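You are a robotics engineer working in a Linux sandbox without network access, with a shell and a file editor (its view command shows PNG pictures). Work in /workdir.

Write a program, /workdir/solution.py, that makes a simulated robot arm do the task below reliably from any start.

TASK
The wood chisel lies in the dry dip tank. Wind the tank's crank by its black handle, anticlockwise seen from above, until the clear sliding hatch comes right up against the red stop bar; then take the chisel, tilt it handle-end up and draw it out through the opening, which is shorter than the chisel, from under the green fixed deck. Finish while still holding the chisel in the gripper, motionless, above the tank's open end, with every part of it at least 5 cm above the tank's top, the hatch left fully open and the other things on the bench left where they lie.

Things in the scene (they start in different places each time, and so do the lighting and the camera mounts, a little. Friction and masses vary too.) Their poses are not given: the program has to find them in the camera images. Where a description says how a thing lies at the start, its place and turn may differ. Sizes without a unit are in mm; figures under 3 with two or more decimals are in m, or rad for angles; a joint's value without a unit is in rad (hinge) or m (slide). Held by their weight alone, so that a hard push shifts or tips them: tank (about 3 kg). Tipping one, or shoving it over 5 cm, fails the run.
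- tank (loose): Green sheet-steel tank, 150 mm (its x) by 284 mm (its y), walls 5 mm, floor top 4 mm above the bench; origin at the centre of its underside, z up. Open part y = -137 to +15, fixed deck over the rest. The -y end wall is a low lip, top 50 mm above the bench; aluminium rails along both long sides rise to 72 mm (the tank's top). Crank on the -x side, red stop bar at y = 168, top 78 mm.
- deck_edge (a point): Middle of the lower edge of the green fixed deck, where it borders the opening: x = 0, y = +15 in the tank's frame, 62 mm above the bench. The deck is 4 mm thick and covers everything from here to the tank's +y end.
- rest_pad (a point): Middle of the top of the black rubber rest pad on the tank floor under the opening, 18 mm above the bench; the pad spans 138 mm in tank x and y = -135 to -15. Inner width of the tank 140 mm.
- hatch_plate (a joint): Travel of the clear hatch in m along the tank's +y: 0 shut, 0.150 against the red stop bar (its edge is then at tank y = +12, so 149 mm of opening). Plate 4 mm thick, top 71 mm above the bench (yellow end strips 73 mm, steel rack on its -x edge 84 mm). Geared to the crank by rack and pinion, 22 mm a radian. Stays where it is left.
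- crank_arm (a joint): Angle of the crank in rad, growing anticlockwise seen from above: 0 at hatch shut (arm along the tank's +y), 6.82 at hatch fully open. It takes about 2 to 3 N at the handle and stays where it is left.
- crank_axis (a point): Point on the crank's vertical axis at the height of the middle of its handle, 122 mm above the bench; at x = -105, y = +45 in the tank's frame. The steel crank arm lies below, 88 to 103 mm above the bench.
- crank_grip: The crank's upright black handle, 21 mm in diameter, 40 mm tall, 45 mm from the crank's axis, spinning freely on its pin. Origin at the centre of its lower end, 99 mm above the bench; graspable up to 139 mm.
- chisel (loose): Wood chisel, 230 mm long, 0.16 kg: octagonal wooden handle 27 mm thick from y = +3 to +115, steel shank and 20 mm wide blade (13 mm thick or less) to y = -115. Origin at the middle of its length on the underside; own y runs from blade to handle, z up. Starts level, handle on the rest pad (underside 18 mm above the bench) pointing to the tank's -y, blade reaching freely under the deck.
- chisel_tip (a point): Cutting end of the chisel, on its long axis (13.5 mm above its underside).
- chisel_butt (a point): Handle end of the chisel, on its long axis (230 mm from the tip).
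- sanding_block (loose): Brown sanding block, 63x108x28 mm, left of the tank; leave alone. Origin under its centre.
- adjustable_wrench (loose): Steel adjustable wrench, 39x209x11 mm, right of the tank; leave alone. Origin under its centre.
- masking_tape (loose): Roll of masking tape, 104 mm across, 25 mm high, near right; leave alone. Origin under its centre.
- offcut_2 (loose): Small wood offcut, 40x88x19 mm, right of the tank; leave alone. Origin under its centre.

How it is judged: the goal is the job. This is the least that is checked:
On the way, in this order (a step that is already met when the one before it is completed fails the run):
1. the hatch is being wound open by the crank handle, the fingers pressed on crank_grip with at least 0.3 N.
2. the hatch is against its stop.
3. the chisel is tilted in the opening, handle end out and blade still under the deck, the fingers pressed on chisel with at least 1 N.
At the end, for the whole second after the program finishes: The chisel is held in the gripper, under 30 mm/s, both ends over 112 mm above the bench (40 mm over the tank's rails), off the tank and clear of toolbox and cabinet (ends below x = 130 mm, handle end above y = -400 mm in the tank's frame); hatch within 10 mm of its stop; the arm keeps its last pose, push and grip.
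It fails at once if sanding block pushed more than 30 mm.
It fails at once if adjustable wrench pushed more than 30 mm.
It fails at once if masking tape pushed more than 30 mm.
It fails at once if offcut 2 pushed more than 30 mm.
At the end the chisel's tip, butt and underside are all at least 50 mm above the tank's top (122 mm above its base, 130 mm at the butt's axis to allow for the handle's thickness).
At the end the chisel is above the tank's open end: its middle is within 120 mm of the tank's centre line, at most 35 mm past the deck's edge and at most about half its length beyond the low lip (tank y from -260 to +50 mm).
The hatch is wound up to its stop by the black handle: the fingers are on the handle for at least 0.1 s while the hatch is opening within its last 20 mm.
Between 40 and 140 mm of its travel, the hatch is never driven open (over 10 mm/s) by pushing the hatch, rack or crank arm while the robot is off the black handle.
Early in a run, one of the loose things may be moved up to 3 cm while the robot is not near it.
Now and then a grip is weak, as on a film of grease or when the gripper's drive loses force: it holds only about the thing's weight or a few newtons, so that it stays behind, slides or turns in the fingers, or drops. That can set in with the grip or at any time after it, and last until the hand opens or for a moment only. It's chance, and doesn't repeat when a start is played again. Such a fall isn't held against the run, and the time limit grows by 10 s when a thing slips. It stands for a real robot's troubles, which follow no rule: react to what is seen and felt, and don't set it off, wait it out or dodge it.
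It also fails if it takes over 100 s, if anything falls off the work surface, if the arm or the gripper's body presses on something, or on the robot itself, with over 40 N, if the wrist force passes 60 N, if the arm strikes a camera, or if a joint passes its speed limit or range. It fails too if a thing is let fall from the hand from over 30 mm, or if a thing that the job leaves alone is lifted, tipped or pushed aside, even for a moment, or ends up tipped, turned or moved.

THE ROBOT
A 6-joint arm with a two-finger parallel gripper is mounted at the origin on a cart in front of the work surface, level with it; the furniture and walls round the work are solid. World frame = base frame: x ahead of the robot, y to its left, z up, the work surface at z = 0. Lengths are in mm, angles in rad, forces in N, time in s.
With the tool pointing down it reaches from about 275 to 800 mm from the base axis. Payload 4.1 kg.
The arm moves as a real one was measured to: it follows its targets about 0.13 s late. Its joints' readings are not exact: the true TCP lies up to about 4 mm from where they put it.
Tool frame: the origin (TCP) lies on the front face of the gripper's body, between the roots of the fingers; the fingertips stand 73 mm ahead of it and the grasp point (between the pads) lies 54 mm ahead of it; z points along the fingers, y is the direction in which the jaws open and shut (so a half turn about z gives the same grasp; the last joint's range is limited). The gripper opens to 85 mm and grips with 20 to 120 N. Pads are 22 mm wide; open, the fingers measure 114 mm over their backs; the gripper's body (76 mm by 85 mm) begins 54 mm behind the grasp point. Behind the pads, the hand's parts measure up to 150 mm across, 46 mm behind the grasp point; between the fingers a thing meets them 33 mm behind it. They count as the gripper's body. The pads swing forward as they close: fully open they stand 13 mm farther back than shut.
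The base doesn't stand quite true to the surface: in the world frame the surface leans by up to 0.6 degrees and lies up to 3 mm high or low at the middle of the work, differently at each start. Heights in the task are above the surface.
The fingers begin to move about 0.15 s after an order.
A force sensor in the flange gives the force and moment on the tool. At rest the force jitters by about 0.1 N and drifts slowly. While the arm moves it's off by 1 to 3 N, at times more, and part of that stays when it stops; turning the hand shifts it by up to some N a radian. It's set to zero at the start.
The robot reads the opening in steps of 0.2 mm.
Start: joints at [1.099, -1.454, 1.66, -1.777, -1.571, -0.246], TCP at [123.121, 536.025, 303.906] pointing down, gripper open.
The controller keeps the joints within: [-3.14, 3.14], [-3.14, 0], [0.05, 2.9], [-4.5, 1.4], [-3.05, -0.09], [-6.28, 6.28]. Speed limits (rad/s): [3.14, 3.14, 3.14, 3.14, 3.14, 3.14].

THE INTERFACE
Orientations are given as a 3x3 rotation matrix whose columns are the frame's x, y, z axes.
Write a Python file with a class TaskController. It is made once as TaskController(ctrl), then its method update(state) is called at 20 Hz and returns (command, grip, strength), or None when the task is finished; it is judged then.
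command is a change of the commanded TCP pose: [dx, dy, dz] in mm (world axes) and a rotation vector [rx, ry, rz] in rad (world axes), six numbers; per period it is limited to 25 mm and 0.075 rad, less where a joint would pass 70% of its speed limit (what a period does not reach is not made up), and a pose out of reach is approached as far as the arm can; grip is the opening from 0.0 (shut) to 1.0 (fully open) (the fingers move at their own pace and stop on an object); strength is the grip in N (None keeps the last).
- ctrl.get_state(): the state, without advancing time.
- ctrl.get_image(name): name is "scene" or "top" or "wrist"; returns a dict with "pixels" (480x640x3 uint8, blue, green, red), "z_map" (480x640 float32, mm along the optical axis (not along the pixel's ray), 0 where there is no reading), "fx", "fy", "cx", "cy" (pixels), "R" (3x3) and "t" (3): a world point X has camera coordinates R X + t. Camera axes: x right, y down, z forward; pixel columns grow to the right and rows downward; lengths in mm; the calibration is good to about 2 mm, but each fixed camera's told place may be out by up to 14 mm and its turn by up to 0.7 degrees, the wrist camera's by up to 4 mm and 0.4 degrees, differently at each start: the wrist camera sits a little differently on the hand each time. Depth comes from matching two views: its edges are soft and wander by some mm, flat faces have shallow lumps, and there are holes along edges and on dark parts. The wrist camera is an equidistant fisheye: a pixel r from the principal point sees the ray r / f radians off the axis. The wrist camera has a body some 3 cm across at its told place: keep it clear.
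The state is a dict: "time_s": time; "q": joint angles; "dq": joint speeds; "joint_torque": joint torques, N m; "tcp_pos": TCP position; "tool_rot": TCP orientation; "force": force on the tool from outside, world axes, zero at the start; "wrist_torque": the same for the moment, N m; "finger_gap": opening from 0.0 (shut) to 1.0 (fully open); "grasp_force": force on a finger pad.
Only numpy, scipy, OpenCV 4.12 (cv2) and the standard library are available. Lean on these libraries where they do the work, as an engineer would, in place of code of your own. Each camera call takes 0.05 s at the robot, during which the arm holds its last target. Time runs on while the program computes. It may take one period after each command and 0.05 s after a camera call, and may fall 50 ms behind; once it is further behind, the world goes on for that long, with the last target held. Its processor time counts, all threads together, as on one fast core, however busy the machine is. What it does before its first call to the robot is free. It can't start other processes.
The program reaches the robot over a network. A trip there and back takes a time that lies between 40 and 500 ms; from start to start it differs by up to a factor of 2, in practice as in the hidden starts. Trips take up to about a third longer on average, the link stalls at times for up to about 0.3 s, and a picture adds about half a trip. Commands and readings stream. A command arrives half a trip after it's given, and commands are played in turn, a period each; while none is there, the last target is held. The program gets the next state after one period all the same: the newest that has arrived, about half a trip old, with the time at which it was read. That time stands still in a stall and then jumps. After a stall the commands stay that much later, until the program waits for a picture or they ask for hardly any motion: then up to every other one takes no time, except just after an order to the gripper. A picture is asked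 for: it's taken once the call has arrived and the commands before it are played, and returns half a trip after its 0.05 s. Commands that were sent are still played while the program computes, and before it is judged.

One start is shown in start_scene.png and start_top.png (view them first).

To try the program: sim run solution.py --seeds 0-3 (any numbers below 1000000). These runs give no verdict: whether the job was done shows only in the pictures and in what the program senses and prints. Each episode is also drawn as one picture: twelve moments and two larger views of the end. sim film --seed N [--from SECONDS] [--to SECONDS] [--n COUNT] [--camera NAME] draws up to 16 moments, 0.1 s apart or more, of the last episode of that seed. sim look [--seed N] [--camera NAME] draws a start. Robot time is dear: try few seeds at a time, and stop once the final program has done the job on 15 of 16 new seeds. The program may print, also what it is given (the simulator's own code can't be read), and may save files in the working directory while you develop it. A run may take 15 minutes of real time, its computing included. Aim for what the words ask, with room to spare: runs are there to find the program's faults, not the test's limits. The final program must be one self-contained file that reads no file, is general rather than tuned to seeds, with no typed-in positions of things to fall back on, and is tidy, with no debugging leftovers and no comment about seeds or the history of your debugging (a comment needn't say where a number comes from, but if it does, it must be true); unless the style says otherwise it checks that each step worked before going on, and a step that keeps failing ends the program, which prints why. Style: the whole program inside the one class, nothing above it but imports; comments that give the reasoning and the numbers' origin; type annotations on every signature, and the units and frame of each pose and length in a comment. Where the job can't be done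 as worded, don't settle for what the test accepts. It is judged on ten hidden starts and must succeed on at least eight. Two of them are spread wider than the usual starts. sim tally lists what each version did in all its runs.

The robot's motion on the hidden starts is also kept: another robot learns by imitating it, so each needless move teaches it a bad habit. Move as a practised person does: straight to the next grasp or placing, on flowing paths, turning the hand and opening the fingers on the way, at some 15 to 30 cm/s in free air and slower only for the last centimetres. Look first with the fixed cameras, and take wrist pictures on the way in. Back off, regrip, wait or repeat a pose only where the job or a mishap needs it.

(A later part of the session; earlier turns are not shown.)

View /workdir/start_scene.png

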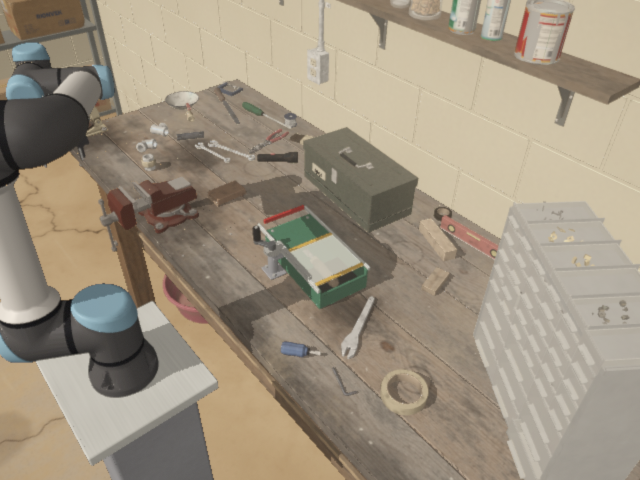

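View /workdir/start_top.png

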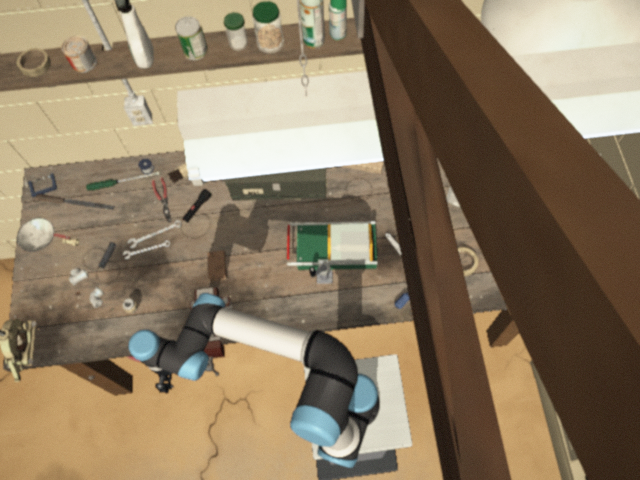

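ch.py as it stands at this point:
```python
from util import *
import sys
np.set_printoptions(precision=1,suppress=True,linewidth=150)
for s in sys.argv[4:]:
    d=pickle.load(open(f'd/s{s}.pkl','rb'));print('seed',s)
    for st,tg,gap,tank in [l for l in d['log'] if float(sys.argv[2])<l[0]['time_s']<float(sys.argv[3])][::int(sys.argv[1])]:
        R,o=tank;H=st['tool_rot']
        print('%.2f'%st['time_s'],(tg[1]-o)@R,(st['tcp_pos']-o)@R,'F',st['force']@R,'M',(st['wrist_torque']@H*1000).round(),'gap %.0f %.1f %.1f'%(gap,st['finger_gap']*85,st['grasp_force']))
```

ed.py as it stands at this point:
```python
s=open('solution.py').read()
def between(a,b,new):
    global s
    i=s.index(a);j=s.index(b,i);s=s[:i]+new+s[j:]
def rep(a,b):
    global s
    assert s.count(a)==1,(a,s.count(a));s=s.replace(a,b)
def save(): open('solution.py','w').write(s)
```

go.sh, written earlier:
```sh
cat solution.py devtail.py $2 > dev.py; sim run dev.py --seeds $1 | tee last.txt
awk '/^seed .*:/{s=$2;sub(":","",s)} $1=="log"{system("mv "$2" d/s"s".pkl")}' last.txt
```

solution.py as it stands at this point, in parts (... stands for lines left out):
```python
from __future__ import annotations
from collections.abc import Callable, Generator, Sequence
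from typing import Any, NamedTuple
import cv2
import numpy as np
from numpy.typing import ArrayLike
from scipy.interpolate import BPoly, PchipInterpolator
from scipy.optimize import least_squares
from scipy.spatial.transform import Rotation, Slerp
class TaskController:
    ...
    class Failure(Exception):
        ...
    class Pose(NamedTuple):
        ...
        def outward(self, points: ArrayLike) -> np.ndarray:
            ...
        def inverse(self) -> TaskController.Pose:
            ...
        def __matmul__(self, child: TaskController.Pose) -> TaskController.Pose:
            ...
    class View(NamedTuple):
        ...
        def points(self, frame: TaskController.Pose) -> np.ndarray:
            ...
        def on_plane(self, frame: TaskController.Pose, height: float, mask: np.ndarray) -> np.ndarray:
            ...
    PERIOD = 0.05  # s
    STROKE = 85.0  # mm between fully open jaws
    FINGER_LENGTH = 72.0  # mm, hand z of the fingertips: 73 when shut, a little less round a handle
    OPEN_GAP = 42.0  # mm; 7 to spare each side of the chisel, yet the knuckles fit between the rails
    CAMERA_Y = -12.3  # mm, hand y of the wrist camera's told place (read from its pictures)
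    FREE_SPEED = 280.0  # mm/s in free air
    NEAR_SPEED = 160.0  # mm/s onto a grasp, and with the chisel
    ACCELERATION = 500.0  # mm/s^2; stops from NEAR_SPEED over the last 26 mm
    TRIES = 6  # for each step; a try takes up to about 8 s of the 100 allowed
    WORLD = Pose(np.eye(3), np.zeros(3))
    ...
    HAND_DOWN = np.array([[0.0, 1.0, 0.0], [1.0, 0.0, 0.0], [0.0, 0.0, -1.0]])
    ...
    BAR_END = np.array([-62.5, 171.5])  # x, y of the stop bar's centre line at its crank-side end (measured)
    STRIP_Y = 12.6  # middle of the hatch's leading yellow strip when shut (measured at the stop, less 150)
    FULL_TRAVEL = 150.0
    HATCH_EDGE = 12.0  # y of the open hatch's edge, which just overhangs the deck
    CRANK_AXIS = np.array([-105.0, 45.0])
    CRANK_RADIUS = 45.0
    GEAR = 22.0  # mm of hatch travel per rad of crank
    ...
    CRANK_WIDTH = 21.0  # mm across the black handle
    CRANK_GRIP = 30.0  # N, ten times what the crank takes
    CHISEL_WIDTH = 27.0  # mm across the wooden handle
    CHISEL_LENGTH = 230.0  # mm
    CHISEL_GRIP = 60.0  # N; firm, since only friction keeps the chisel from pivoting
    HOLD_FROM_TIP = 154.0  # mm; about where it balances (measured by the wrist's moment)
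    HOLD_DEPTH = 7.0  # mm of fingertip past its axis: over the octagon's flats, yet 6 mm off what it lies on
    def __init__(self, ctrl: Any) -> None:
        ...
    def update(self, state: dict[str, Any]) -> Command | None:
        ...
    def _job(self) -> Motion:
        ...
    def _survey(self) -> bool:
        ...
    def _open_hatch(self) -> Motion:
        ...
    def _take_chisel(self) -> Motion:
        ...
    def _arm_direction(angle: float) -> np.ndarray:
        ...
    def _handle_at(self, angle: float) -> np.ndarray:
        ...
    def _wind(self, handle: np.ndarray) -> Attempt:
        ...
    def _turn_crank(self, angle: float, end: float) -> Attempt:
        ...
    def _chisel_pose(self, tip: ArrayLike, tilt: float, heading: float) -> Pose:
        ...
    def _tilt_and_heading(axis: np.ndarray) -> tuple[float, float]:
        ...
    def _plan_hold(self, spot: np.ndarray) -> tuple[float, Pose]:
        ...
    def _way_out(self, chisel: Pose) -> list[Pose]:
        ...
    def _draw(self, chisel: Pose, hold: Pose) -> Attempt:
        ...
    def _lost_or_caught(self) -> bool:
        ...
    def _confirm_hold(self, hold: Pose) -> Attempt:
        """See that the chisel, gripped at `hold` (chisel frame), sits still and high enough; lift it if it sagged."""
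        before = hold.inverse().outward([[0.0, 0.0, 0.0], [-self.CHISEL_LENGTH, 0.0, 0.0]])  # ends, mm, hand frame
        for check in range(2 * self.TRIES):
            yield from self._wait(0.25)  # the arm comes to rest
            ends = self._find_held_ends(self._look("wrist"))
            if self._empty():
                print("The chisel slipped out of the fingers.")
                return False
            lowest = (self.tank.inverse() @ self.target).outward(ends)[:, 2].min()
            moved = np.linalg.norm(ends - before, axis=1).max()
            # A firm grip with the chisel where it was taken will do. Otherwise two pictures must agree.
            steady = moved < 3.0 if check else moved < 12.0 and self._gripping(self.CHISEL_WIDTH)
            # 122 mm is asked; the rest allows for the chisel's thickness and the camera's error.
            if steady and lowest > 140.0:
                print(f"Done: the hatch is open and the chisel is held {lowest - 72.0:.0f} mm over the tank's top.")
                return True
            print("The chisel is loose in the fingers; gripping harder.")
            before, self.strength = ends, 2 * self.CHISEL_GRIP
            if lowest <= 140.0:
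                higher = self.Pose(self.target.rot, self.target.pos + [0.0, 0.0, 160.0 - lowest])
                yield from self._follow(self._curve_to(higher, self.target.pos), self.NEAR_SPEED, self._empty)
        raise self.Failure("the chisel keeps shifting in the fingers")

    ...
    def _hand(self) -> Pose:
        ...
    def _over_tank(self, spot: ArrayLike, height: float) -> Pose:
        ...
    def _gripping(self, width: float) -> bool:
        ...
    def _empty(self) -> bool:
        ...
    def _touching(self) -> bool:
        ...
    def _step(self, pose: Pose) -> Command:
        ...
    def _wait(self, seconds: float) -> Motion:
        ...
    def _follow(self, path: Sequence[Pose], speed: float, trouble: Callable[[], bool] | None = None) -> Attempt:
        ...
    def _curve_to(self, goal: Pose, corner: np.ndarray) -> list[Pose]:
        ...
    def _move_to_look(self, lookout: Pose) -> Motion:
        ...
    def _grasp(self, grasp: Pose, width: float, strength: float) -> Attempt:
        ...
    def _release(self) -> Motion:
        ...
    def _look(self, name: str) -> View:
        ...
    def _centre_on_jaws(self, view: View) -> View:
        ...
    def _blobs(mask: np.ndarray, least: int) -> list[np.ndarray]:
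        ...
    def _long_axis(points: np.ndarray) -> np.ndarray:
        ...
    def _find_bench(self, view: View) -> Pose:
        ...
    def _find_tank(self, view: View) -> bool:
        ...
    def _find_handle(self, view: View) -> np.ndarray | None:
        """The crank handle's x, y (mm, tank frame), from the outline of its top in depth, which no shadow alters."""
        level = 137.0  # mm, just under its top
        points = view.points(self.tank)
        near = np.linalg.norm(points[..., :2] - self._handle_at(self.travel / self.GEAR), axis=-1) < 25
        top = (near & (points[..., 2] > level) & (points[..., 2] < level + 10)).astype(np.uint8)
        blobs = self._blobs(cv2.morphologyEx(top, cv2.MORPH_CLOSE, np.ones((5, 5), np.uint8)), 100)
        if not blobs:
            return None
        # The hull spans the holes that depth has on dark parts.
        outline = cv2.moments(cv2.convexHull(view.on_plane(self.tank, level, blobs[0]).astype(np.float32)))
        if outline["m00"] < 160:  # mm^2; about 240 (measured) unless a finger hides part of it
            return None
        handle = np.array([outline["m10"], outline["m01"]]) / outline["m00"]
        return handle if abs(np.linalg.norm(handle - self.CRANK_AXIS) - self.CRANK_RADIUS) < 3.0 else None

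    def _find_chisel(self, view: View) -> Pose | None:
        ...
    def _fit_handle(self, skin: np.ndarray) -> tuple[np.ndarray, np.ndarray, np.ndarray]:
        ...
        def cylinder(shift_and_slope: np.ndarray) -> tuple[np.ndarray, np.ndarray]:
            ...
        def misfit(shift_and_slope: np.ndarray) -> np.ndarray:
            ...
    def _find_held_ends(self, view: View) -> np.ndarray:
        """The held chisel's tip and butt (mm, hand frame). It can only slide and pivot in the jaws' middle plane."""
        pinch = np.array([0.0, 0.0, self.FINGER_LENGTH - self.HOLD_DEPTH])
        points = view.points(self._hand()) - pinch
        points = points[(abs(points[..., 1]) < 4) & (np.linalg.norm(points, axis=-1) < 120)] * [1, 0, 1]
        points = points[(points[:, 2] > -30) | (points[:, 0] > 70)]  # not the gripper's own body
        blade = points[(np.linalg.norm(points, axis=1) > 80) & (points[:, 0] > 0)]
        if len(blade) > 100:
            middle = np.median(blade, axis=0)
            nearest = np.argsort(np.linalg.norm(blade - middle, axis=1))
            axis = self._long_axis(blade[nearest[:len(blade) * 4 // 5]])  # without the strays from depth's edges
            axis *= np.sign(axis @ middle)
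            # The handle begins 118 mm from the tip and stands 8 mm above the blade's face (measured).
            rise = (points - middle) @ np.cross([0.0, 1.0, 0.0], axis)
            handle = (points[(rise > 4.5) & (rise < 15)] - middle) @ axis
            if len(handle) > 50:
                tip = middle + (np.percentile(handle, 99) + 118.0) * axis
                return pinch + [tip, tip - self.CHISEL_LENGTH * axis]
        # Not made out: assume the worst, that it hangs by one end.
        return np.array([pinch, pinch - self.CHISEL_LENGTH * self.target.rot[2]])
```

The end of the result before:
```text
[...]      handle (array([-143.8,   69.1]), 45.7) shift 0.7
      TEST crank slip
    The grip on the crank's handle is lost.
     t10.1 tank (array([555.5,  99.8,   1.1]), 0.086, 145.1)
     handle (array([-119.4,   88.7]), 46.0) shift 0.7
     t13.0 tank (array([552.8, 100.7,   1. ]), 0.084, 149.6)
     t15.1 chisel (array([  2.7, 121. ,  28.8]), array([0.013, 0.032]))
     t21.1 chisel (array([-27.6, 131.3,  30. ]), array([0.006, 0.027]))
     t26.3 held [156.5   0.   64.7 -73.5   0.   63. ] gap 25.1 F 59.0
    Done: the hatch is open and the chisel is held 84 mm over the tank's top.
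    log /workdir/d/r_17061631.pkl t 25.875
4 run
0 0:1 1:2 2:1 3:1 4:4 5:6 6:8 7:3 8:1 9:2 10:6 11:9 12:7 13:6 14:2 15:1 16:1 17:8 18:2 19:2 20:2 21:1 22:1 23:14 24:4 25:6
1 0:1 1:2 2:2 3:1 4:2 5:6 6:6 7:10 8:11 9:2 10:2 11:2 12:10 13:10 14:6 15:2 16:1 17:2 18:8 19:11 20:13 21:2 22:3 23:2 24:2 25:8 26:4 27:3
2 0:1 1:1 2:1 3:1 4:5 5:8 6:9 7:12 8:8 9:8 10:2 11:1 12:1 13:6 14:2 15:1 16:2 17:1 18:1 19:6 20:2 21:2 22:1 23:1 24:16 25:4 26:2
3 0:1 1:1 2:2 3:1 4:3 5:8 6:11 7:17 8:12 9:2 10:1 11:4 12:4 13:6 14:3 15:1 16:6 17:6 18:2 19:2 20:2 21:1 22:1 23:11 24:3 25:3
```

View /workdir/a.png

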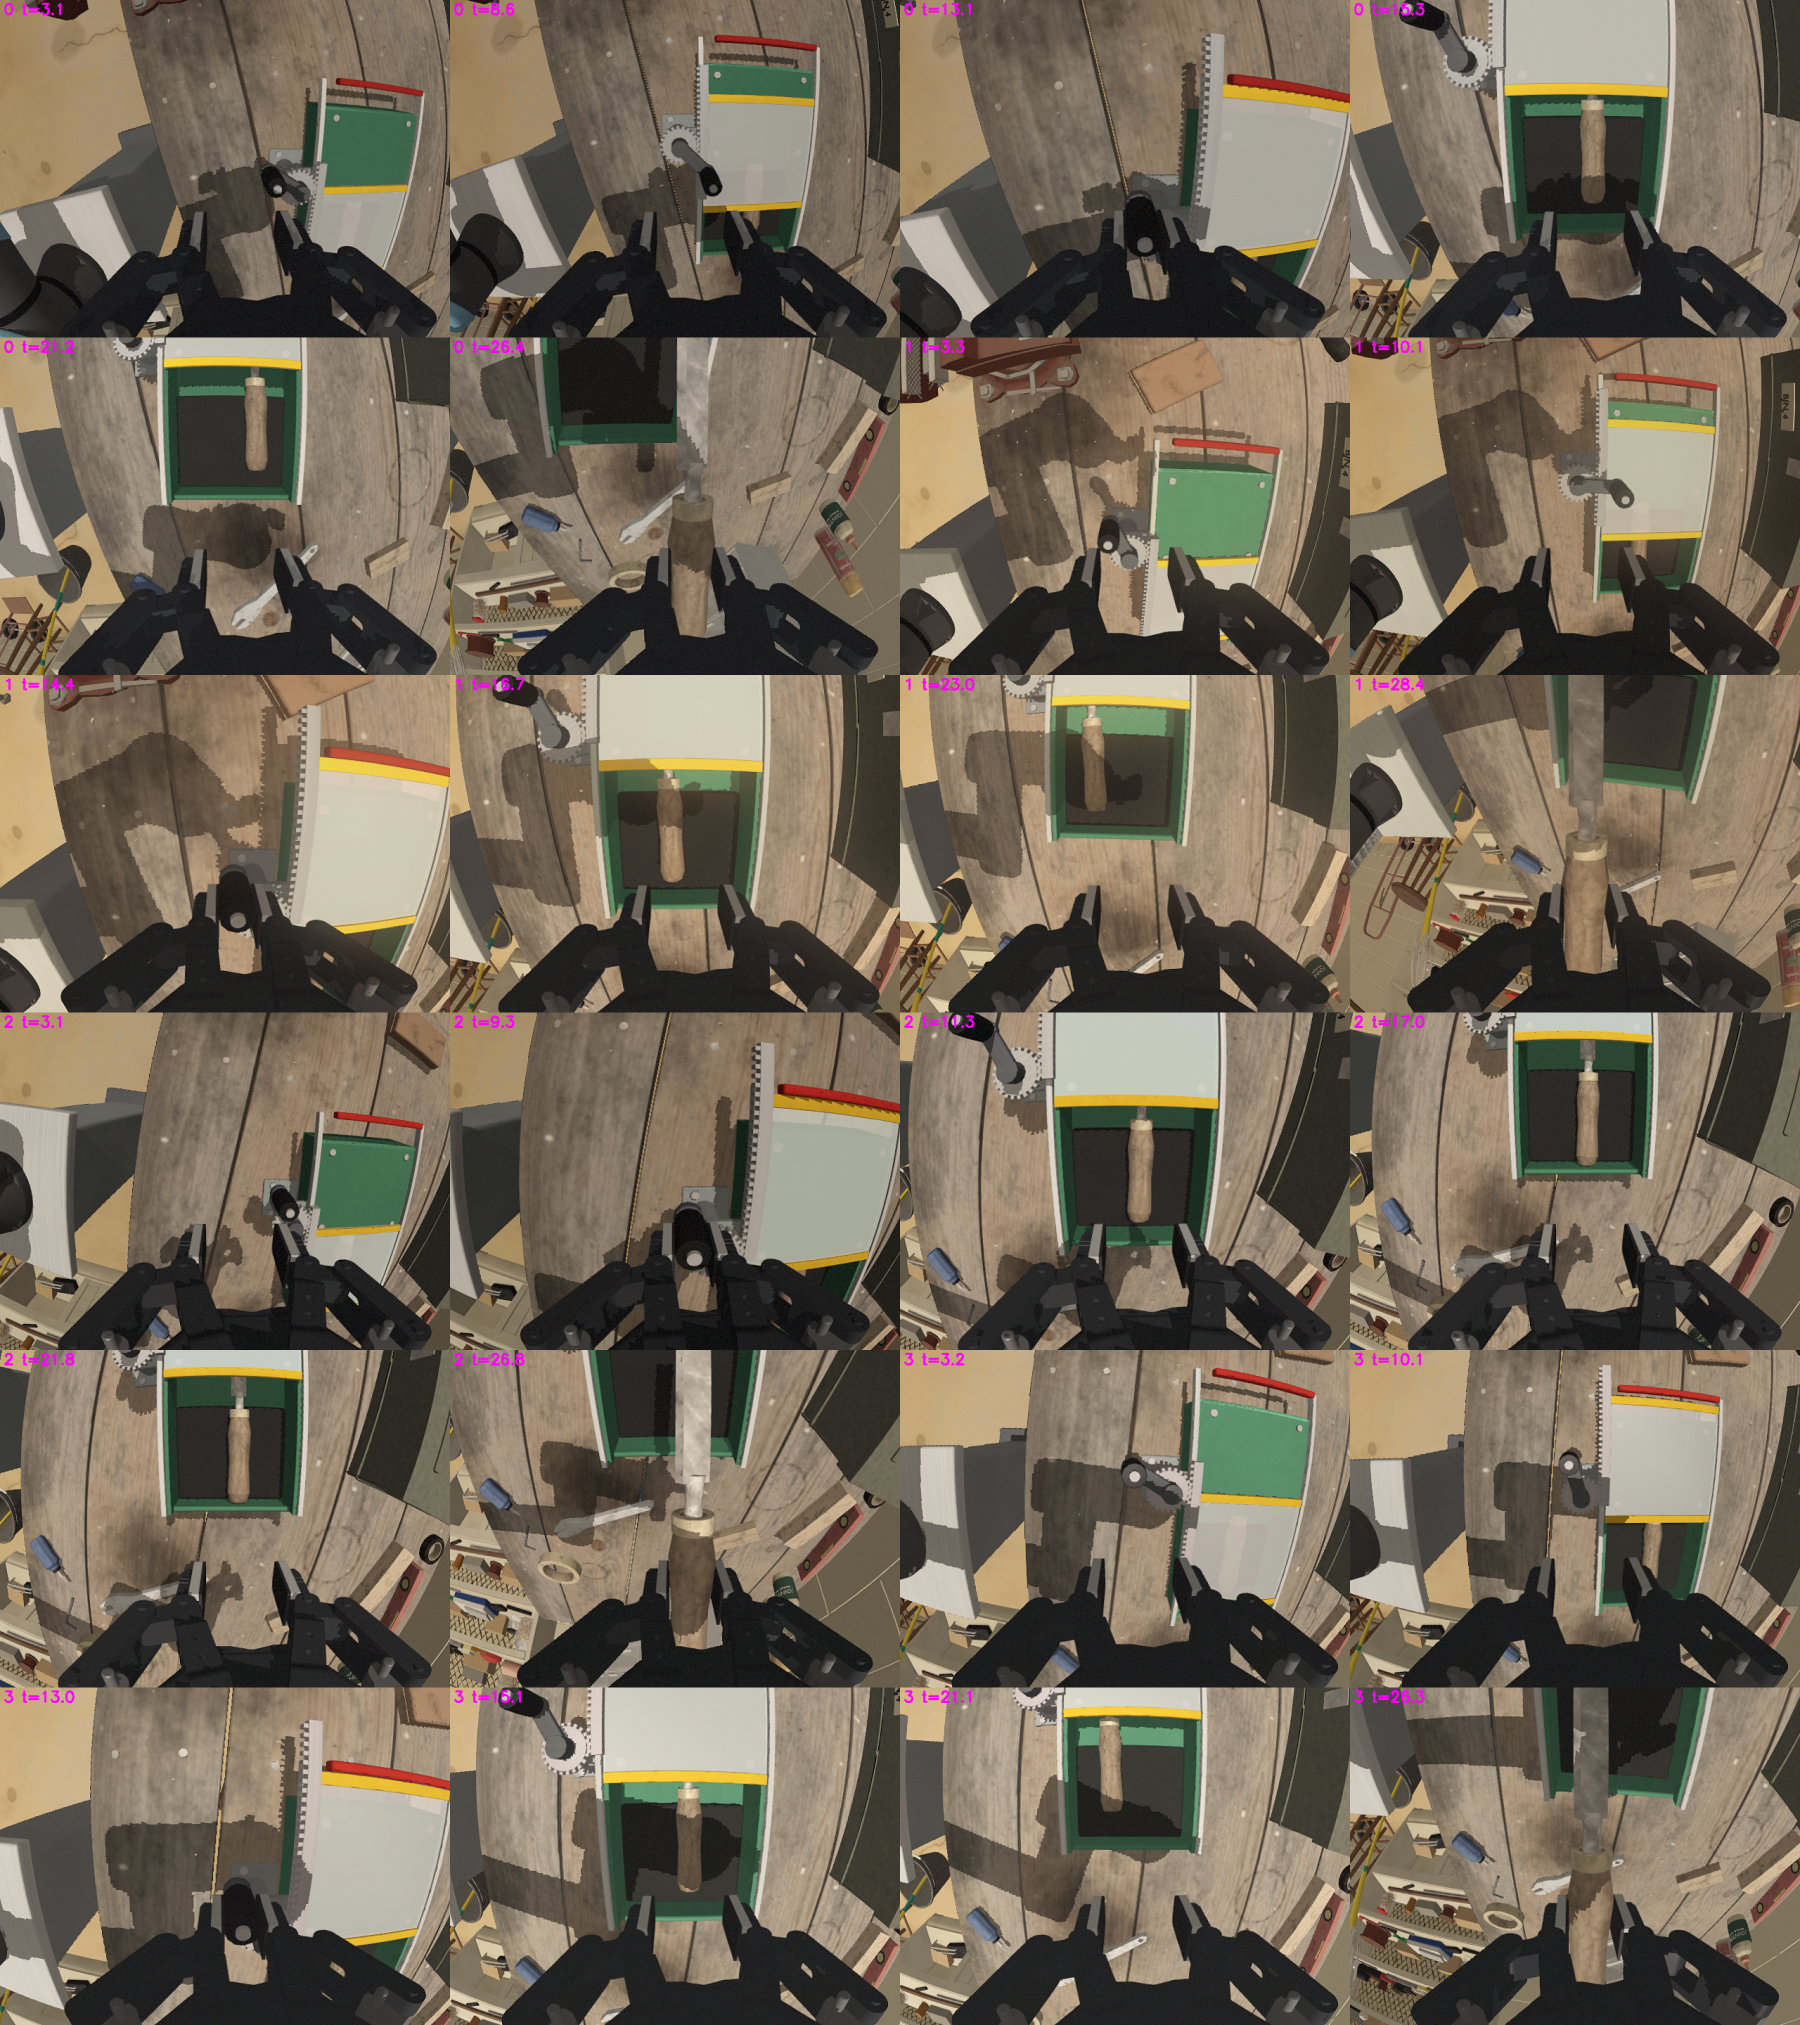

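```bash
cd /workdir; python3 ch.py 2 19 20.3 2; cat > e5.py <<'E'
import ed
from ed import *
rep('''            print("The chisel is loose in the fingers; gripping harder.")
            before, self.strength = ends, 2 * self.CHISEL_GRIP
''','''            print("The chisel has come loose in the fingers; checking that it stays.")
            before = ends
''')
rep("moved < 12.0","moved < 9.0")
rep("# A firm grip with the chisel where it was taken will do. Otherwise two pictures must agree.","# A firm grip will do if the chisel is where it was taken, within twice the camera's 4 mm.\n            # Otherwise two pictures must agree.")
rep('''            # The handle begins 118 mm from the tip and stands 8 mm above the blade's face (measured).
            rise = (points - middle) @ np.cross([0.0, 1.0, 0.0], axis)
''','''            # The handle begins 118 mm from the tip. The blade's face is 8 mm under the handle's
            # top and 4 mm over the axis (measured).
            up = np.cross([0.0, 1.0, 0.0], axis)
            rise = (points - middle) @ up
''')
rep("tip = middle + (np.percentile(handle, 99)","tip = middle - 4.0 * up + (np.percentile(handle, 99)")
rep("- self.CRANK_RADIUS) < 3.0 else","- self.CRANK_RADIUS) < 4.0 else")
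save()
E
python3 e5.py; cat > exp4.py <<'E'

Dev=TaskController
class TaskController(Dev):
    def _plan_hold(s,spot):
        g,s.nom=super()._plan_hold(spot)
        r=Rotation.from_euler('y',0.45).as_matrix();h=s.Pose(r,np.array([-172.,0,0])-68*r[:,2]);print('true ends',h.inverse().outward([[0,0,0],[-230,0,0]]).ravel())
        return g,h
    def _confirm_hold(s,h):
        yield from s._follow(s._curve_to(s.target@h.inverse()@s.nom,s.target.pos),100)
        return (yield from super()._confirm_hold(s.nom))
E
sh go.sh 9 exp4.py; cat solution.py; awk 'length>120' solution.py
```

```text
seed 2
19.14 [  9.6 -98.8  91.9] [  9.6 -98.9  92.1] F [-4.3 -0.1  4.3] M [1008. -222.   -5.] gap 0 25.1 60.7
19.23 [  9.6 -97.7  93.8] [  9.6 -98.9  92.2] F [-1.4 -0.9  3.9] M [ 493. -508.    4.] gap 0 25.1 59.7
19.34 [  9.6 -95.   98.4] [  9.6 -98.9  92.2] F [-1.1 -0.9  3.4] M [ 438. -545.  -38.] gap 0 25.1 59.8
19.44 [  9.7 -91.2 106. ] [  9.6 -98.9  92. ] F [-0.2 -0.8  0.5] M [ 268. -749.   -7.] gap 0 26.3 15.8
19.54 [  9.7 -87.4 115.2] [  9.6 -98.9  92. ] F [-0.4 -0.1  0.7] M [ 285. -708.   -3.] gap 0 26.3 14.0
19.62 [  9.7 -85.8 124.4] [  9.5 -98.6  92.3] F [-0.2 -0.1 -1.5] M [ 101. -824.  -11.] gap 0 26.3 13.8
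19.74 [  9.7 -86.7 134.2] [  9.5 -97.   94.8] F [ 0.4  0.1 -1.7] M [ -28. -776.    2.] gap 0 26.3 13.3
19.84 [  9.7 -91.3 145.2] [  9.5 -94.2 100. ] F [-0.2 -0.3 -1.4] M [  11. -685.   16.] gap 0 26.3 12.3
19.94 [  9.6 -99.9 158. ] [  9.6 -90.5 107.8] F [ 0.5  0.8 -1.6] M [  26. -606.   -8.] gap 0 26.3 7.6
20.04 [   9.5 -110.2  169.8] [  9.6 -87.4 116.8] F [ 0.4  0.6 -0.3] M [ -31. -439.   -5.] gap 0 19.4 0.0
20.14 [   9.4 -121.1  181. ] [  9.7 -86.4 126.1] F [ 0.7  0.8 -0.2] M [  23. -329.   -6.] gap 0 3.2 0.0
20.23 [   9.4 -121.1  181. ] [  9.6 -87.8 135.2] F [ 1.3  1.6 -0.5] M [  23. -226.   -6.] gap 42 0.0 0.0
seed 9: ran (20.5 s, 0.05 s of it while the program computed)
  peaks (forces smoothed over 0.04 s; joint_speed as a share of its limit): {'wrist_N': 16.08, 'joint_speed': 0.27}
  printed:
     t0.2 tank (array([636.5,  47.7,  14.1]), 0.25, 4.9)
     t3.4 tank (array([647.9,  45.5,   2. ]), 0.241, 3.5)
     handle (array([-108. ,   89.6]), 44.7) shift -0.8
     t9.7 tank (array([646.6,  45.6,   1.6]), 0.239, 150.0)
     t11.7 chisel (array([ 12.1, 120.8,  30.4]), array([0.008, 0.019]))
    true ends [154.877   0.    142.814 -52.226   0.     42.772]
     t17.7 held [154.5   0.  145.2 -52.2   0.   44.4] gap 24.8 F 59.1
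    The chisel has come loose in the fingers; checking that it stays.
     t19.1 held [154.3   0.  145.5 -52.    0.   43.9] gap 24.8 F 59.1
    Done: the hatch is open and the chisel is held 88 mm over the tank's top.
    log /workdir/d/r_17124112.pkl t 18.7333
seed 9 drawn, picture: /workdir/pics/film_41_9.png
1 run
from __future__ import annotations

from collections.abc import Callable, Generator, Sequence
from typing import Any, NamedTuple

import cv2
import numpy as np
from numpy.typing import ArrayLike
from scipy.interpolate import BPoly, PchipInterpolator
from scipy.optimize import least_squares
from scipy.spatial.transform import Rotation, Slerp


class TaskController:
    """Winds the dip tank's hatch open, then draws the chisel out and holds it up.

    Units are mm, rad, N and s throughout. Frames:
      world   the robot's base: x ahead, y left, z up.
      bench   the world, levelled and raised onto the surface that a camera sees.
      tank    origin under its centre, y towards the red stop bar, z up from the bench.
      hand    origin at the TCP, z along the fingers, y across the jaws, camera on the +x side.
      chisel  origin at its tip, x from butt to tip, y level, z downward: the axes of the hand that holds it.

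    Sizes come from the task's description unless marked "measured" (in practice runs).
    The job is a generator that yields one command a period, so it reads in the order it happens.
    """

    class Failure(Exception):
        """A step kept failing; the message says which."""

    class Pose(NamedTuple):
        """A frame within a parent frame."""

        rot: np.ndarray  # columns are the frame's axes in the parent
        pos: np.ndarray  # its origin, mm in the parent

        def outward(self, points: ArrayLike) -> np.ndarray:
            """Points (mm) from this frame into the parent."""
            return np.asarray(points) @ self.rot.T + self.pos

        def inverse(self) -> TaskController.Pose:
            return type(self)(self.rot.T, -self.pos @ self.rot)

        def __matmul__(self, child: TaskController.Pose) -> TaskController.Pose:
            return type(self)(self.rot @ child.rot, self.outward(child.pos))

    class View(NamedTuple):
        """One picture with its geometry."""

        hsv: np.ndarray  # colours on OpenCV's scales: hue 0-179, the others 0-255
        depth: np.ndarray  # mm along the optical axis, NaN where there is no reading
        rays: np.ndarray  # each pixel's ray in the camera's frame, scaled to unit depth
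        camera: TaskController.Pose  # in the world

        def points(self, frame: TaskController.Pose) -> np.ndarray:
            """Each pixel's point, mm in `frame` (a pose in the world)."""
            return (frame.inverse() @ self.camera).outward(self.rays * self.depth[..., None])

        def on_plane(self, frame: TaskController.Pose, height: float, mask: np.ndarray) -> np.ndarray:
            """Where the masked pixels' rays meet z = `height`: x, y in mm in `frame`.

            For a part of known height this is much sharper than depth, whose edges wander.
            """
            camera = frame.inverse() @ self.camera
            rays = self.rays[mask] @ camera.rot.T
            return camera.pos[:2] + rays[:, :2] * (height - camera.pos[2]) / rays[:, 2:]

    Command = tuple[np.ndarray, float, float]
    Motion = Generator[Command, None, None]
    Attempt = Generator[Command, None, bool]  # a motion that tells whether it worked

    # The robot.
    PERIOD = 0.05  # s
    STROKE = 85.0  # mm between fully open jaws
    FINGER_LENGTH = 72.0  # mm, hand z of the fingertips: 73 when shut, a little less round a handle
    OPEN_GAP = 42.0  # mm; 7 to spare each side of the chisel, yet the knuckles fit between the rails
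    CAMERA_Y = -12.3  # mm, hand y of the wrist camera's told place (read from its pictures)
    FREE_SPEED = 280.0  # mm/s in free air
    NEAR_SPEED = 160.0  # mm/s onto a grasp, and with the chisel
    ACCELERATION = 500.0  # mm/s^2; stops from NEAR_SPEED over the last 26 mm
    TRIES = 6  # for each step; a try takes up to about 8 s of the 100 allowed
    WORLD = Pose(np.eye(3), np.zeros(3))
    # Hand axes in the tank frame: fingers down, jaws across the tank, camera towards the stop bar.
    # This is near the start's turn and suits both grasps, so the wrist hardly turns.
    HAND_DOWN = np.array([[0.0, 1.0, 0.0], [1.0, 0.0, 0.0], [0.0, 0.0, -1.0]])

    # The tank, mm in the tank frame.
    BAR_END = np.array([-62.5, 171.5])  # x, y of the stop bar's centre line at its crank-side end (measured)
    STRIP_Y = 12.6  # middle of the hatch's leading yellow strip when shut (measured at the stop, less 150)
    FULL_TRAVEL = 150.0
    HATCH_EDGE = 12.0  # y of the open hatch's edge, which just overhangs the deck
    CRANK_AXIS = np.array([-105.0, 45.0])
    CRANK_RADIUS = 45.0
    GEAR = 22.0  # mm of hatch travel per rad of crank

    # The grasps.
    CRANK_WIDTH = 21.0  # mm across the black handle
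    CRANK_GRIP = 30.0  # N, ten times what the crank takes
    CHISEL_WIDTH = 27.0  # mm across the wooden handle
    CHISEL_LENGTH = 230.0  # mm
    CHISEL_GRIP = 60.0  # N; firm, since only friction keeps the chisel from pivoting
    HOLD_FROM_TIP = 154.0  # mm; about where it balances (measured by the wrist's moment)
    HOLD_DEPTH = 7.0  # mm of fingertip past its axis: over the octagon's flats, yet 6 mm off what it lies on

    def __init__(self, ctrl: Any) -> None:
        self.ctrl = ctrl
        self.state: dict[str, Any] = ctrl.get_state()
        self.target = self._hand()  # commanded hand pose, world
        self.gap = self.OPEN_GAP  # commanded opening, mm
        self.strength = self.CRANK_GRIP  # commanded grip, N
        self.camera_shift: float | None = None  # correction to the wrist camera's place, mm along hand y
        self.tank: TaskController.Pose  # in the world, as last seen
        self.travel: float  # of the hatch, mm, as last seen
        self.script = self._job()

    def update(self, state: dict[str, Any]) -> Command | None:
        self.state = state
        try:
            return next(self.script, None)
        except self.Failure as reason:
            print(f"Stopped: {reason}.")
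            return None

    # ------------------------------------------------------------------ the job

    def _job(self) -> Motion:
        if not any(self._survey() for _ in range(self.TRIES)):
            raise self.Failure("neither fixed camera shows the tank")
        yield from self._open_hatch()
        yield from self._take_chisel()

    def _survey(self) -> bool:
        """Find the tank to 2 or 3 cm. The scene camera is nearer, and no beam crosses its view."""
        return any(self._find_tank(self._look(name)) for name in ("scene", "top"))

    def _open_hatch(self) -> Motion:
        # The gearing tells from the hatch's travel where the handle stands. With the fingertips
        # 205 mm up over that spot, the wrist camera has both the handle and the stop bar in view.
        lookout = self._over_tank(self._handle_at(self.travel / self.GEAR), 205.0)
        for _ in range(self.TRIES):
            yield from self._move_to_look(lookout)
            view = self._look("wrist")
            handle = self._find_handle(view) if self._find_tank(view) else None
            if handle is None:
                print("The crank's handle is not in view.")
                self._survey()
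            else:
                # Fingertips 8 mm over the steel arm (top 103 mm): 28 mm of pad on the handle.
                held = yield from self._grasp(self._over_tank(handle, 111.0), self.CRANK_WIDTH, self.CRANK_GRIP)
                opened = held and (yield from self._wind(handle))
                yield from self._release()
                if opened:
                    return
            # From higher up, over the axis, the handle shows wherever it has been left.
            lookout = self._over_tank(self.CRANK_AXIS - [0.0, 10.0], 240.0)
        raise self.Failure("the hatch could not be wound to its stop")

    def _take_chisel(self) -> Motion:
        # Over the middle of the opening, high enough for the camera to see all of it past the fingers.
        lookout = self._over_tank([0.0, -60.0], 160.0)
        for _ in range(self.TRIES):
            yield from self._move_to_look(lookout)
            chisel = self._find_chisel(self._look("wrist"))
            if chisel is None:
                print("The chisel's handle is not in view.")
                lookout = self._over_tank([0.0, -190.0], 340.0)  # takes in the bench round the open end
                continue
            spot = chisel.outward([-self.HOLD_FROM_TIP, 0.0, 0.0])  # where to grip, mm, tank frame
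            if np.linalg.norm(self.tank.outward(spot) - self.target.pos) > 300.0:
                lookout = self._over_tank(spot[:2] - [0.0, 25.0], 180.0)  # seen from too far to aim the fingers
                continue
            self.gap, hold = self._plan_hold(spot)
            held = yield from self._grasp(self.tank @ chisel @ hold, self.CHISEL_WIDTH, self.CHISEL_GRIP)
            if held and (yield from self._draw(chisel, hold)) and (yield from self._confirm_hold(hold)):
                return
            yield from self._release()
            lookout = self._over_tank([0.0, -130.0], 210.0)  # a chisel that slipped may lie across the lip
        raise self.Failure("the chisel could not be drawn out")

    # ------------------------------------------------------------------ the crank

    @staticmethod
    def _arm_direction(angle: float) -> np.ndarray:
        """Unit x, y (tank frame) along the crank's arm at a crank angle."""
        return np.array([-np.sin(angle), np.cos(angle)])

    def _handle_at(self, angle: float) -> np.ndarray:
        """The handle's x, y (mm, tank frame) at a crank angle."""
        return self.CRANK_AXIS + self.CRANK_RADIUS * self._arm_direction(angle)

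    def _wind(self, handle: np.ndarray) -> Attempt:
        """Wind the gripped handle on from `handle` (x, y, mm, tank frame) until the hatch is seen at the bar."""
        # The handle gives the angle precisely; the hatch's travel tells which turn it is in.
        x, y = handle - self.CRANK_AXIS
        angle = np.unwrap([self.travel / self.GEAR, np.arctan2(-x, y)])[1]
        end = self.FULL_TRAVEL / self.GEAR
        for _ in range(3):
            if not (yield from self._turn_crank(angle, end)):
                return False
            yield from self._wait(0.15)  # the arm's lag
            if not self._find_tank(self._look("wrist")):
                print("The stop bar is not in view.")
                return False
            if self.travel > self.FULL_TRAVEL - 1.0:
                return True
            print(f"The hatch is {self.FULL_TRAVEL - self.travel:.1f} mm short of its stop.")
            angle, end = self.travel / self.GEAR, (self.FULL_TRAVEL + 1.0) / self.GEAR
        return False

    def _turn_crank(self, angle: float, end: float) -> Attempt:
        """Carry the handle from crank angle `angle` to `end`. It spins on its pin, so the hand need not turn.

        The grip is stiff (measured: 20 N/mm) and the tank slides at about 5 N, so the tank yields to any
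        error in the circle. Pushed towards the axis, it jack-knifes like a reversed trailer and runs away;
        pulled, it falls into line. So the circle is drawn 1.5 mm too wide, and wider while a push is felt,
        and the hand leans on the handle with 6 N to give the tank more hold on the bench.
        """
        start = self.tank.inverse().outward(self.target.pos)  # TCP, mm, tank frame
        centre, height = start[:2] - self.CRANK_RADIUS * self._arm_direction(angle), start[2]
        rate = 0.0  # rad/s
        widening = 0.0  # mm added to the radius
        push = 0.0  # N towards the axis, smoothed
        pushing_for = 0.0  # s
        while angle < end:
            if not self._gripping(self.CRANK_WIDTH):
                print("The grip on the crank's handle is lost.")
                return False
            force = self.state["force"] @ self.tank.rot  # on the hand, tank axes
            arm = self.tank.inverse().outward(self.state["tcp_pos"])[:2] - centre
            push += 0.3 * (force[:2] @ arm / np.linalg.norm(arm) - push)
            pushing_for = pushing_for + self.PERIOD if push > 3.0 else 0.0
            # Widening shows in the force within a second even on a slow link. A push that outlasts that
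            # means that the handle has shifted in the fingers.
            if pushing_for > 1.2 or np.linalg.norm(force) > 35.0:
                print("The crank is binding.")
                return False
            # 1.8 rad/s is 8 cm/s; slower under a push, so that less of the turn passes before help arrives.
            cruise = 0.7 if pushing_for > 0.2 else 1.8
            ramp = 4.0  # rad/s^2
            rate += np.clip(cruise - rate, -ramp * self.PERIOD, ramp * self.PERIOD)
            rate = min(rate, np.sqrt(2 * ramp * (end - angle)))
            advance = rate * self.PERIOD
            angle = min(angle + advance, end)
< truncated lines 273-398 >
...elf.state["force"]) > 15.0

    def _step(self, pose: Pose) -> Command:
        """The command that makes `pose` (world) the hand's target."""
        turn = Rotation.from_matrix(pose.rot @ self.target.rot.T).as_rotvec()
        change = np.r_[pose.pos - self.target.pos, turn]
        self.target = pose
        return change, self.gap / self.STROKE, self.strength

    def _wait(self, seconds: float) -> Motion:
        for _ in range(round(seconds / self.PERIOD)):
            yield self._step(self.target)

    def _follow(self, path: Sequence[Pose], speed: float, trouble: Callable[[], bool] | None = None) -> Attempt:
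        """Move from rest to rest through closely spaced hand poses (world) at `speed` (mm/s); stop on `trouble`."""
        positions = np.array([pose.pos for pose in path])
        rotations = Rotation.from_matrix([pose.rot for pose in path])
        # A radian counts as 250 mm, which keeps turning under the 0.075 rad allowed in a period.
        turns = (rotations[1:] * rotations[:-1].inv()).magnitude()
        spans = np.maximum(np.linalg.norm(np.diff(positions, axis=0), axis=1), 250.0 * turns) + 1e-6
        along = np.r_[0.0, np.cumsum(spans)]
        speeds = np.minimum(speed, np.sqrt(2 * self.ACCELERATION * np.minimum(along, along[-1] - along)))
        times = np.r_[0.0, np.cumsum(2 * spans / (speeds[1:] + speeds[:-1]))]
        ticks = np.linspace(0.0, times[-1], int(times[-1] / self.PERIOD) + 2)[1:]
        for rot, pos in zip(Slerp(times, rotations)(ticks).as_matrix(), PchipInterpolator(times, positions)(ticks)):
            if trouble is not None and trouble():
                return False
            yield self._step(self.Pose(rot, pos))
        return True

    def _curve_to(self, goal: Pose, corner: np.ndarray) -> list[Pose]:
        """Hand poses from the present target to `goal`, rounding off `corner` (mm; all world), turning on the way."""
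        shares = np.linspace(0.0, 1.0, 200)
        positions = BPoly(np.array([self.target.pos, corner, corner, goal.pos])[:, None], [0.0, 1.0])(shares)
        along = np.r_[0.0, np.cumsum(np.linalg.norm(np.diff(positions, axis=0), axis=1) + 1e-6)]
        rotations = Slerp([0.0, along[-1]], Rotation.from_matrix([self.target.rot, goal.rot]))(along)
        return [self.Pose(rot, pos) for rot, pos in zip(rotations.as_matrix(), positions)]

    def _move_to_look(self, lookout: Pose) -> Motion:
        """Go to `lookout` (world), rising first if the fingertips are under 160 mm: the crank stands 142 mm."""
        height = self.tank.inverse().outward(self.target.pos)[2] - self.FINGER_LENGTH
        corner = self.target.pos + [0.0, 0.0, max(160.0 - height, 0.0)]
        yield from self._follow(self._curve_to(lookout, corner), self.FREE_SPEED)
        yield from self._wait(0.1)  # most of the arm's lag

    def _grasp(self, grasp: Pose, width: float, strength: float) -> Attempt:
        """Go to `grasp` (world) and close with `strength` (N) on a thing `width` mm thick."""
        # Line up early, so that the last part of the way runs along the fingers.
        corner = grasp.outward([0.0, 0.0, 0.75 * grasp.inverse().outward(self.target.pos)[2]])
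        if not (yield from self._follow(self._curve_to(grasp, corner), self.NEAR_SPEED, self._touching)):
            print("The hand met something on the way in.")
            return False
        self.gap, self.strength = 0.0, strength
        deadline = self.state["time_s"] + 1.6  # a slow trip, a stall, and the fingers' delay and travel
        firm = 0  # readings in a row; the first may be the pads' impact
        while self.state["time_s"] < deadline:
            yield self._step(self.target)
            firm = firm + 1 if self._gripping(width) else 0
            if firm == 2:
                return True
        print(f"No firm grip: {self.state['grasp_force']:.0f} N at {self.state['finger_gap'] * self.STROKE:.0f} mm.")
        return False

    def _release(self) -> Motion:
        self.gap = self.OPEN_GAP
        yield from self._wait(0.15)  # the fingers' delay

    # ------------------------------------------------------------------ seeing

    def _look(self, name: str) -> View:
        image = self.ctrl.get_image(name)
        self.state = self.ctrl.get_state()
        rows, cols = np.indices(image["z_map"].shape, dtype=np.float32)
        x, y = (cols - image["cx"]) / image["fx"], (rows - image["cy"]) / image["fy"]
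        if name == "wrist":  # a fisheye: the distance from the centre is an angle
            off_axis = np.hypot(x, y) + 1e-6
            x, y = np.array([x, y]) * np.tan(off_axis) / off_axis
        view = self.View(hsv=cv2.cvtColor(image["pixels"], cv2.COLOR_BGR2HSV),
                         depth=np.where(image["z_map"] > 0, image["z_map"], np.nan),
                         rays=np.dstack([x, y, np.ones_like(x)]),
                         camera=self.Pose(np.array(image["R"]), np.array(image["t"])).inverse())
        return self._centre_on_jaws(view) if name == "wrist" else view

    def _centre_on_jaws(self, view: View) -> View:
        """Take out the wrist camera's error across the jaws, where closing off centre would shove the tank.

        The pads' inner faces lie evenly about hand y = 0; the first picture shows them with nothing between.
        """
        hand = self._hand()
        if self.camera_shift is None:
            x, y, z = view.points(hand).T
            # Taken from the camera's own place, since the arm's reading is not of the picture's instant.
            y = y - hand.inverse().outward(view.camera.pos)[1] + self.CAMERA_Y
            pads = y[(abs(x) < 25) & (abs(y) < 60) & (z > 48) & (z < 80)]
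            self.camera_shift = -(np.percentile(pads[pads < 0], 90) + np.percentile(pads[pads > 0], 10)) / 2
        return view._replace(camera=self.Pose(view.camera.rot, view.camera.pos + self.camera_shift * hand.rot[:, 1]))

    @staticmethod
    def _blobs(mask: np.ndarray, least: int) -> list[np.ndarray]:
        """The mask's connected parts of at least `least` pixels, largest first."""
        _, labels, stats, _ = cv2.connectedComponentsWithStats(mask.astype(np.uint8))
        areas = stats[1:, cv2.CC_STAT_AREA]
        return [labels == 1 + i for i in np.argsort(-areas) if areas[i] >= least]

    @staticmethod
    def _long_axis(points: np.ndarray) -> np.ndarray:
        """Unit vector, of either sign, along which the points spread most."""
        return np.linalg.eigh(np.cov(points.T))[1][:, -1]

    def _find_bench(self, view: View) -> Pose:
        """The bench frame in the world. Heights taken from it are free of the camera's own error."""
        points = view.points(self.WORLD)[::4, ::4].reshape(-1, 3)
        points = points[(abs(points[:, 2]) < 40) & (np.hypot(points[:, 0], points[:, 1]) < 900)]
        terms = np.c_[points[:, :2], np.ones(len(points))]
        plane = np.array([0.0, 0.0, np.median(points[:, 2])])
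        for tolerance in (12, 6, 3, 2):  # mm; narrowing sheds the things that lie on it
            near = abs(terms @ plane - points[:, 2]) < tolerance
            plane = np.linalg.lstsq(terms[near], points[near, 2], rcond=None)[0]
        return self.Pose(Rotation.from_rotvec([plane[1], -plane[0], 0.0]).as_matrix(), np.array([0.0, 0.0, plane[2]]))

    def _find_tank(self, view: View) -> bool:
        """Update the tank's pose from the red stop bar, and the hatch's travel from its leading yellow strip.

        These two colours stand out in every light, which the green does not.
        """
        bench = self._find_bench(view)
        height = view.points(bench)[..., 2]
        hue, sat, val = cv2.split(view.hsv)
        # Red is where green falls under 0.6 of red; in the browns on the bench it stays above that.
        red = (sat * (1 - np.minimum(hue, 180 - hue) / 30) > 0.4 * 255) & (val > 40)
        yellow = (hue > 17) & (hue < 38) & (sat > 70) & (val > 60) & (height > 50) & (height < 95)
        strips, strip_sat = view.on_plane(bench, 73.0, yellow), sat[yellow]
        for blob in self._blobs(red, 15):
            # From afar the thin bar's depth blurs into the bench's, so its height is checked loosely.
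            if np.mean((height[blob] > 25) & (height[blob] < 100)) < 0.2:
                continue
            bar = view.on_plane(bench, 75.0, blob)  # under its top (78 mm), as a side shows too
            middle, (cos, sin) = bar.mean(axis=0), self._long_axis(bar)
            axes = np.array([[cos, -sin], [sin, cos]])
            # The bar is 136 by 8 mm (measured). It looks wider aslant, and the picture's edge may cut it.
            length, width = np.sqrt(12) * np.std(bar @ axes, axis=0)
            x, y = ((strips - middle) @ axes).T
            beside = (abs(x) < 60) & (abs(y) < 320)
            if not (80 < length < 165 and width < 32 and beside.sum() > 40):
                continue
            # The strips' saturation runs from 125 in the scene camera to 210 in the wrist's (measured).
            y = y[beside & (strip_sat > 0.7 * np.percentile(strip_sat[beside], 90))]
            if np.median(y) > 0:  # the hatch lies on the bar's -y side
                axes, y = -axes, -y
            leading = y[y > np.percentile(y, 90) - 20]  # the strip nearer to the bar
            self.travel = np.median(leading) + self.BAR_END[1] - self.STRIP_Y
            near_end = np.percentile((bar - middle) @ axes[:, 0], 0.3)
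            origin = middle + axes @ ([near_end, 0.0] - self.BAR_END)
            turn = Rotation.from_euler("z", np.arctan2(axes[1, 0], axes[0, 0]))
            self.tank = bench @ self.Pose(turn.as_matrix(), np.r_[origin, 0.0])
            return True
        return False

    def _find_handle(self, view: View) -> np.ndarray | None:
        """The crank handle's x, y (mm, tank frame), from the outline of its top in depth, which no shadow alters."""
        level = 137.0  # mm, just under its top
        points = view.points(self.tank)
        near = np.linalg.norm(points[..., :2] - self._handle_at(self.travel / self.GEAR), axis=-1) < 25
        top = (near & (points[..., 2] > level) & (points[..., 2] < level + 10)).astype(np.uint8)
        blobs = self._blobs(cv2.morphologyEx(top, cv2.MORPH_CLOSE, np.ones((5, 5), np.uint8)), 100)
        if not blobs:
            return None
        # The hull spans the holes that depth has on dark parts.
        outline = cv2.moments(cv2.convexHull(view.on_plane(self.tank, level, blobs[0]).astype(np.float32)))
        if outline["m00"] < 160:  # mm^2; about 240 (measured) unless a finger hides part of it
            return None
        handle = np.array([outline["m10"], outline["m01"]]) / outline["m00"]
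        return handle if abs(np.linalg.norm(handle - self.CRANK_AXIS) - self.CRANK_RADIUS) < 4.0 else None

    def _find_chisel(self, view: View) -> Pose | None:
        """The lying chisel's pose in the tank frame, from a cylinder fitted to its wooden handle."""
        points = view.points(self.tank)
        hue, sat, val = cv2.split(view.hsv)
        # The handle shows hue 13-20 and saturation 65-100 (measured), in shadow too. So does the bench, and so
        # in warm glare do pad and hatch; hence it must also stand above the pad (18 mm), the rails or the bench.
        x, y, z = np.moveaxis(points, -1, 0)
        over_tank = (abs(x) < 85) & (y > -145)
        least_height = np.select([over_tank & (abs(x) < 68) & (y < 5), over_tank], [28.0, 78.0], 14.0)
        wood = (hue > 7) & (hue < 27) & (sat > 45) & (sat < 150) & (val > 35)
        wood &= (z > least_height) & (z < 135) & (abs(x) < 160) & (y < 100)
        wood = cv2.morphologyEx(cv2.medianBlur(wood.astype(np.uint8), 5), cv2.MORPH_OPEN, np.ones((9, 9), np.uint8))
        for blob in self._blobs(wood, 800):
            skin = points[blob & np.isfinite(z)][::3]
            centre, axis, misfit = self._fit_handle(skin)
            if np.mean(misfit < 2.0) < 0.7:
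                continue
            butt, front = np.percentile((skin[misfit < 4.0] - centre) @ axis, [0.2, 99.8])
            if 80 < front - butt < 135:  # of its 112 mm, some may be under the hatch
                tip = centre + (butt - 2.0 + self.CHISEL_LENGTH) * axis  # the rounded end curves out of sight
                return self._chisel_pose(tip, *self._tilt_and_heading(axis))
        return None

    def _fit_handle(self, skin: np.ndarray) -> tuple[np.ndarray, np.ndarray, np.ndarray]:
        """Fit the handle to points on its upper side (mm, tank frame).

        Returns a point on its axis, the axis (pointing to +y) and each point's distance from its surface.
        """
        radius = 12.7  # mm, the mean of a handle that is waisted from 27 to 24 across (measured)
        guess = self._long_axis(skin)
        guess *= np.sign(guess[1])
        across = self._chisel_pose(np.zeros(3), *self._tilt_and_heading(guess)).rot[:, 1:]
        middle = skin.mean(axis=0)

        def cylinder(shift_and_slope: np.ndarray) -> tuple[np.ndarray, np.ndarray]:
            axis = guess + across @ shift_and_slope[2:]
            return middle + across @ shift_and_slope[:2], axis / np.linalg.norm(axis)

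        def misfit(shift_and_slope: np.ndarray) -> np.ndarray:
            centre, axis = cylinder(shift_and_slope)
            return np.linalg.norm(np.cross(skin - centre, axis), axis=1) - radius

        fit = least_squares(misfit, [0.0, 0.7 * radius, 0.0, 0.0], loss="cauchy", x_scale="jac", max_nfev=30)
        return *cylinder(fit.x), abs(fit.fun)

    def _find_held_ends(self, view: View) -> np.ndarray:
        """The held chisel's tip and butt (mm, hand frame). It can only slide and pivot in the jaws' middle plane."""
        pinch = np.array([0.0, 0.0, self.FINGER_LENGTH - self.HOLD_DEPTH])
        points = view.points(self._hand()) - pinch
        points = points[(abs(points[..., 1]) < 4) & (np.linalg.norm(points, axis=-1) < 120)] * [1, 0, 1]
        points = points[(points[:, 2] > -30) | (points[:, 0] > 70)]  # not the gripper's own body
        blade = points[(np.linalg.norm(points, axis=1) > 80) & (points[:, 0] > 0)]
        if len(blade) > 100:
            middle = np.median(blade, axis=0)
            nearest = np.argsort(np.linalg.norm(blade - middle, axis=1))
            axis = self._long_axis(blade[nearest[:len(blade) * 4 // 5]])  # without the strays from depth's edges
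            axis *= np.sign(axis @ middle)
            # The handle begins 118 mm from the tip. The blade's face is 8 mm under the handle's
            # top and 4 mm over the axis (measured).
            up = np.cross([0.0, 1.0, 0.0], axis)
            rise = (points - middle) @ up
            handle = (points[(rise > 4.5) & (rise < 15)] - middle) @ axis
            if len(handle) > 50:
                tip = middle - 4.0 * up + (np.percentile(handle, 99) + 118.0) * axis
                return pinch + [tip, tip - self.CHISEL_LENGTH * axis]
        # Not made out: assume the worst, that it hangs by one end.
        return np.array([pinch, pinch - self.CHISEL_LENGTH * self.target.rot[2]])
```

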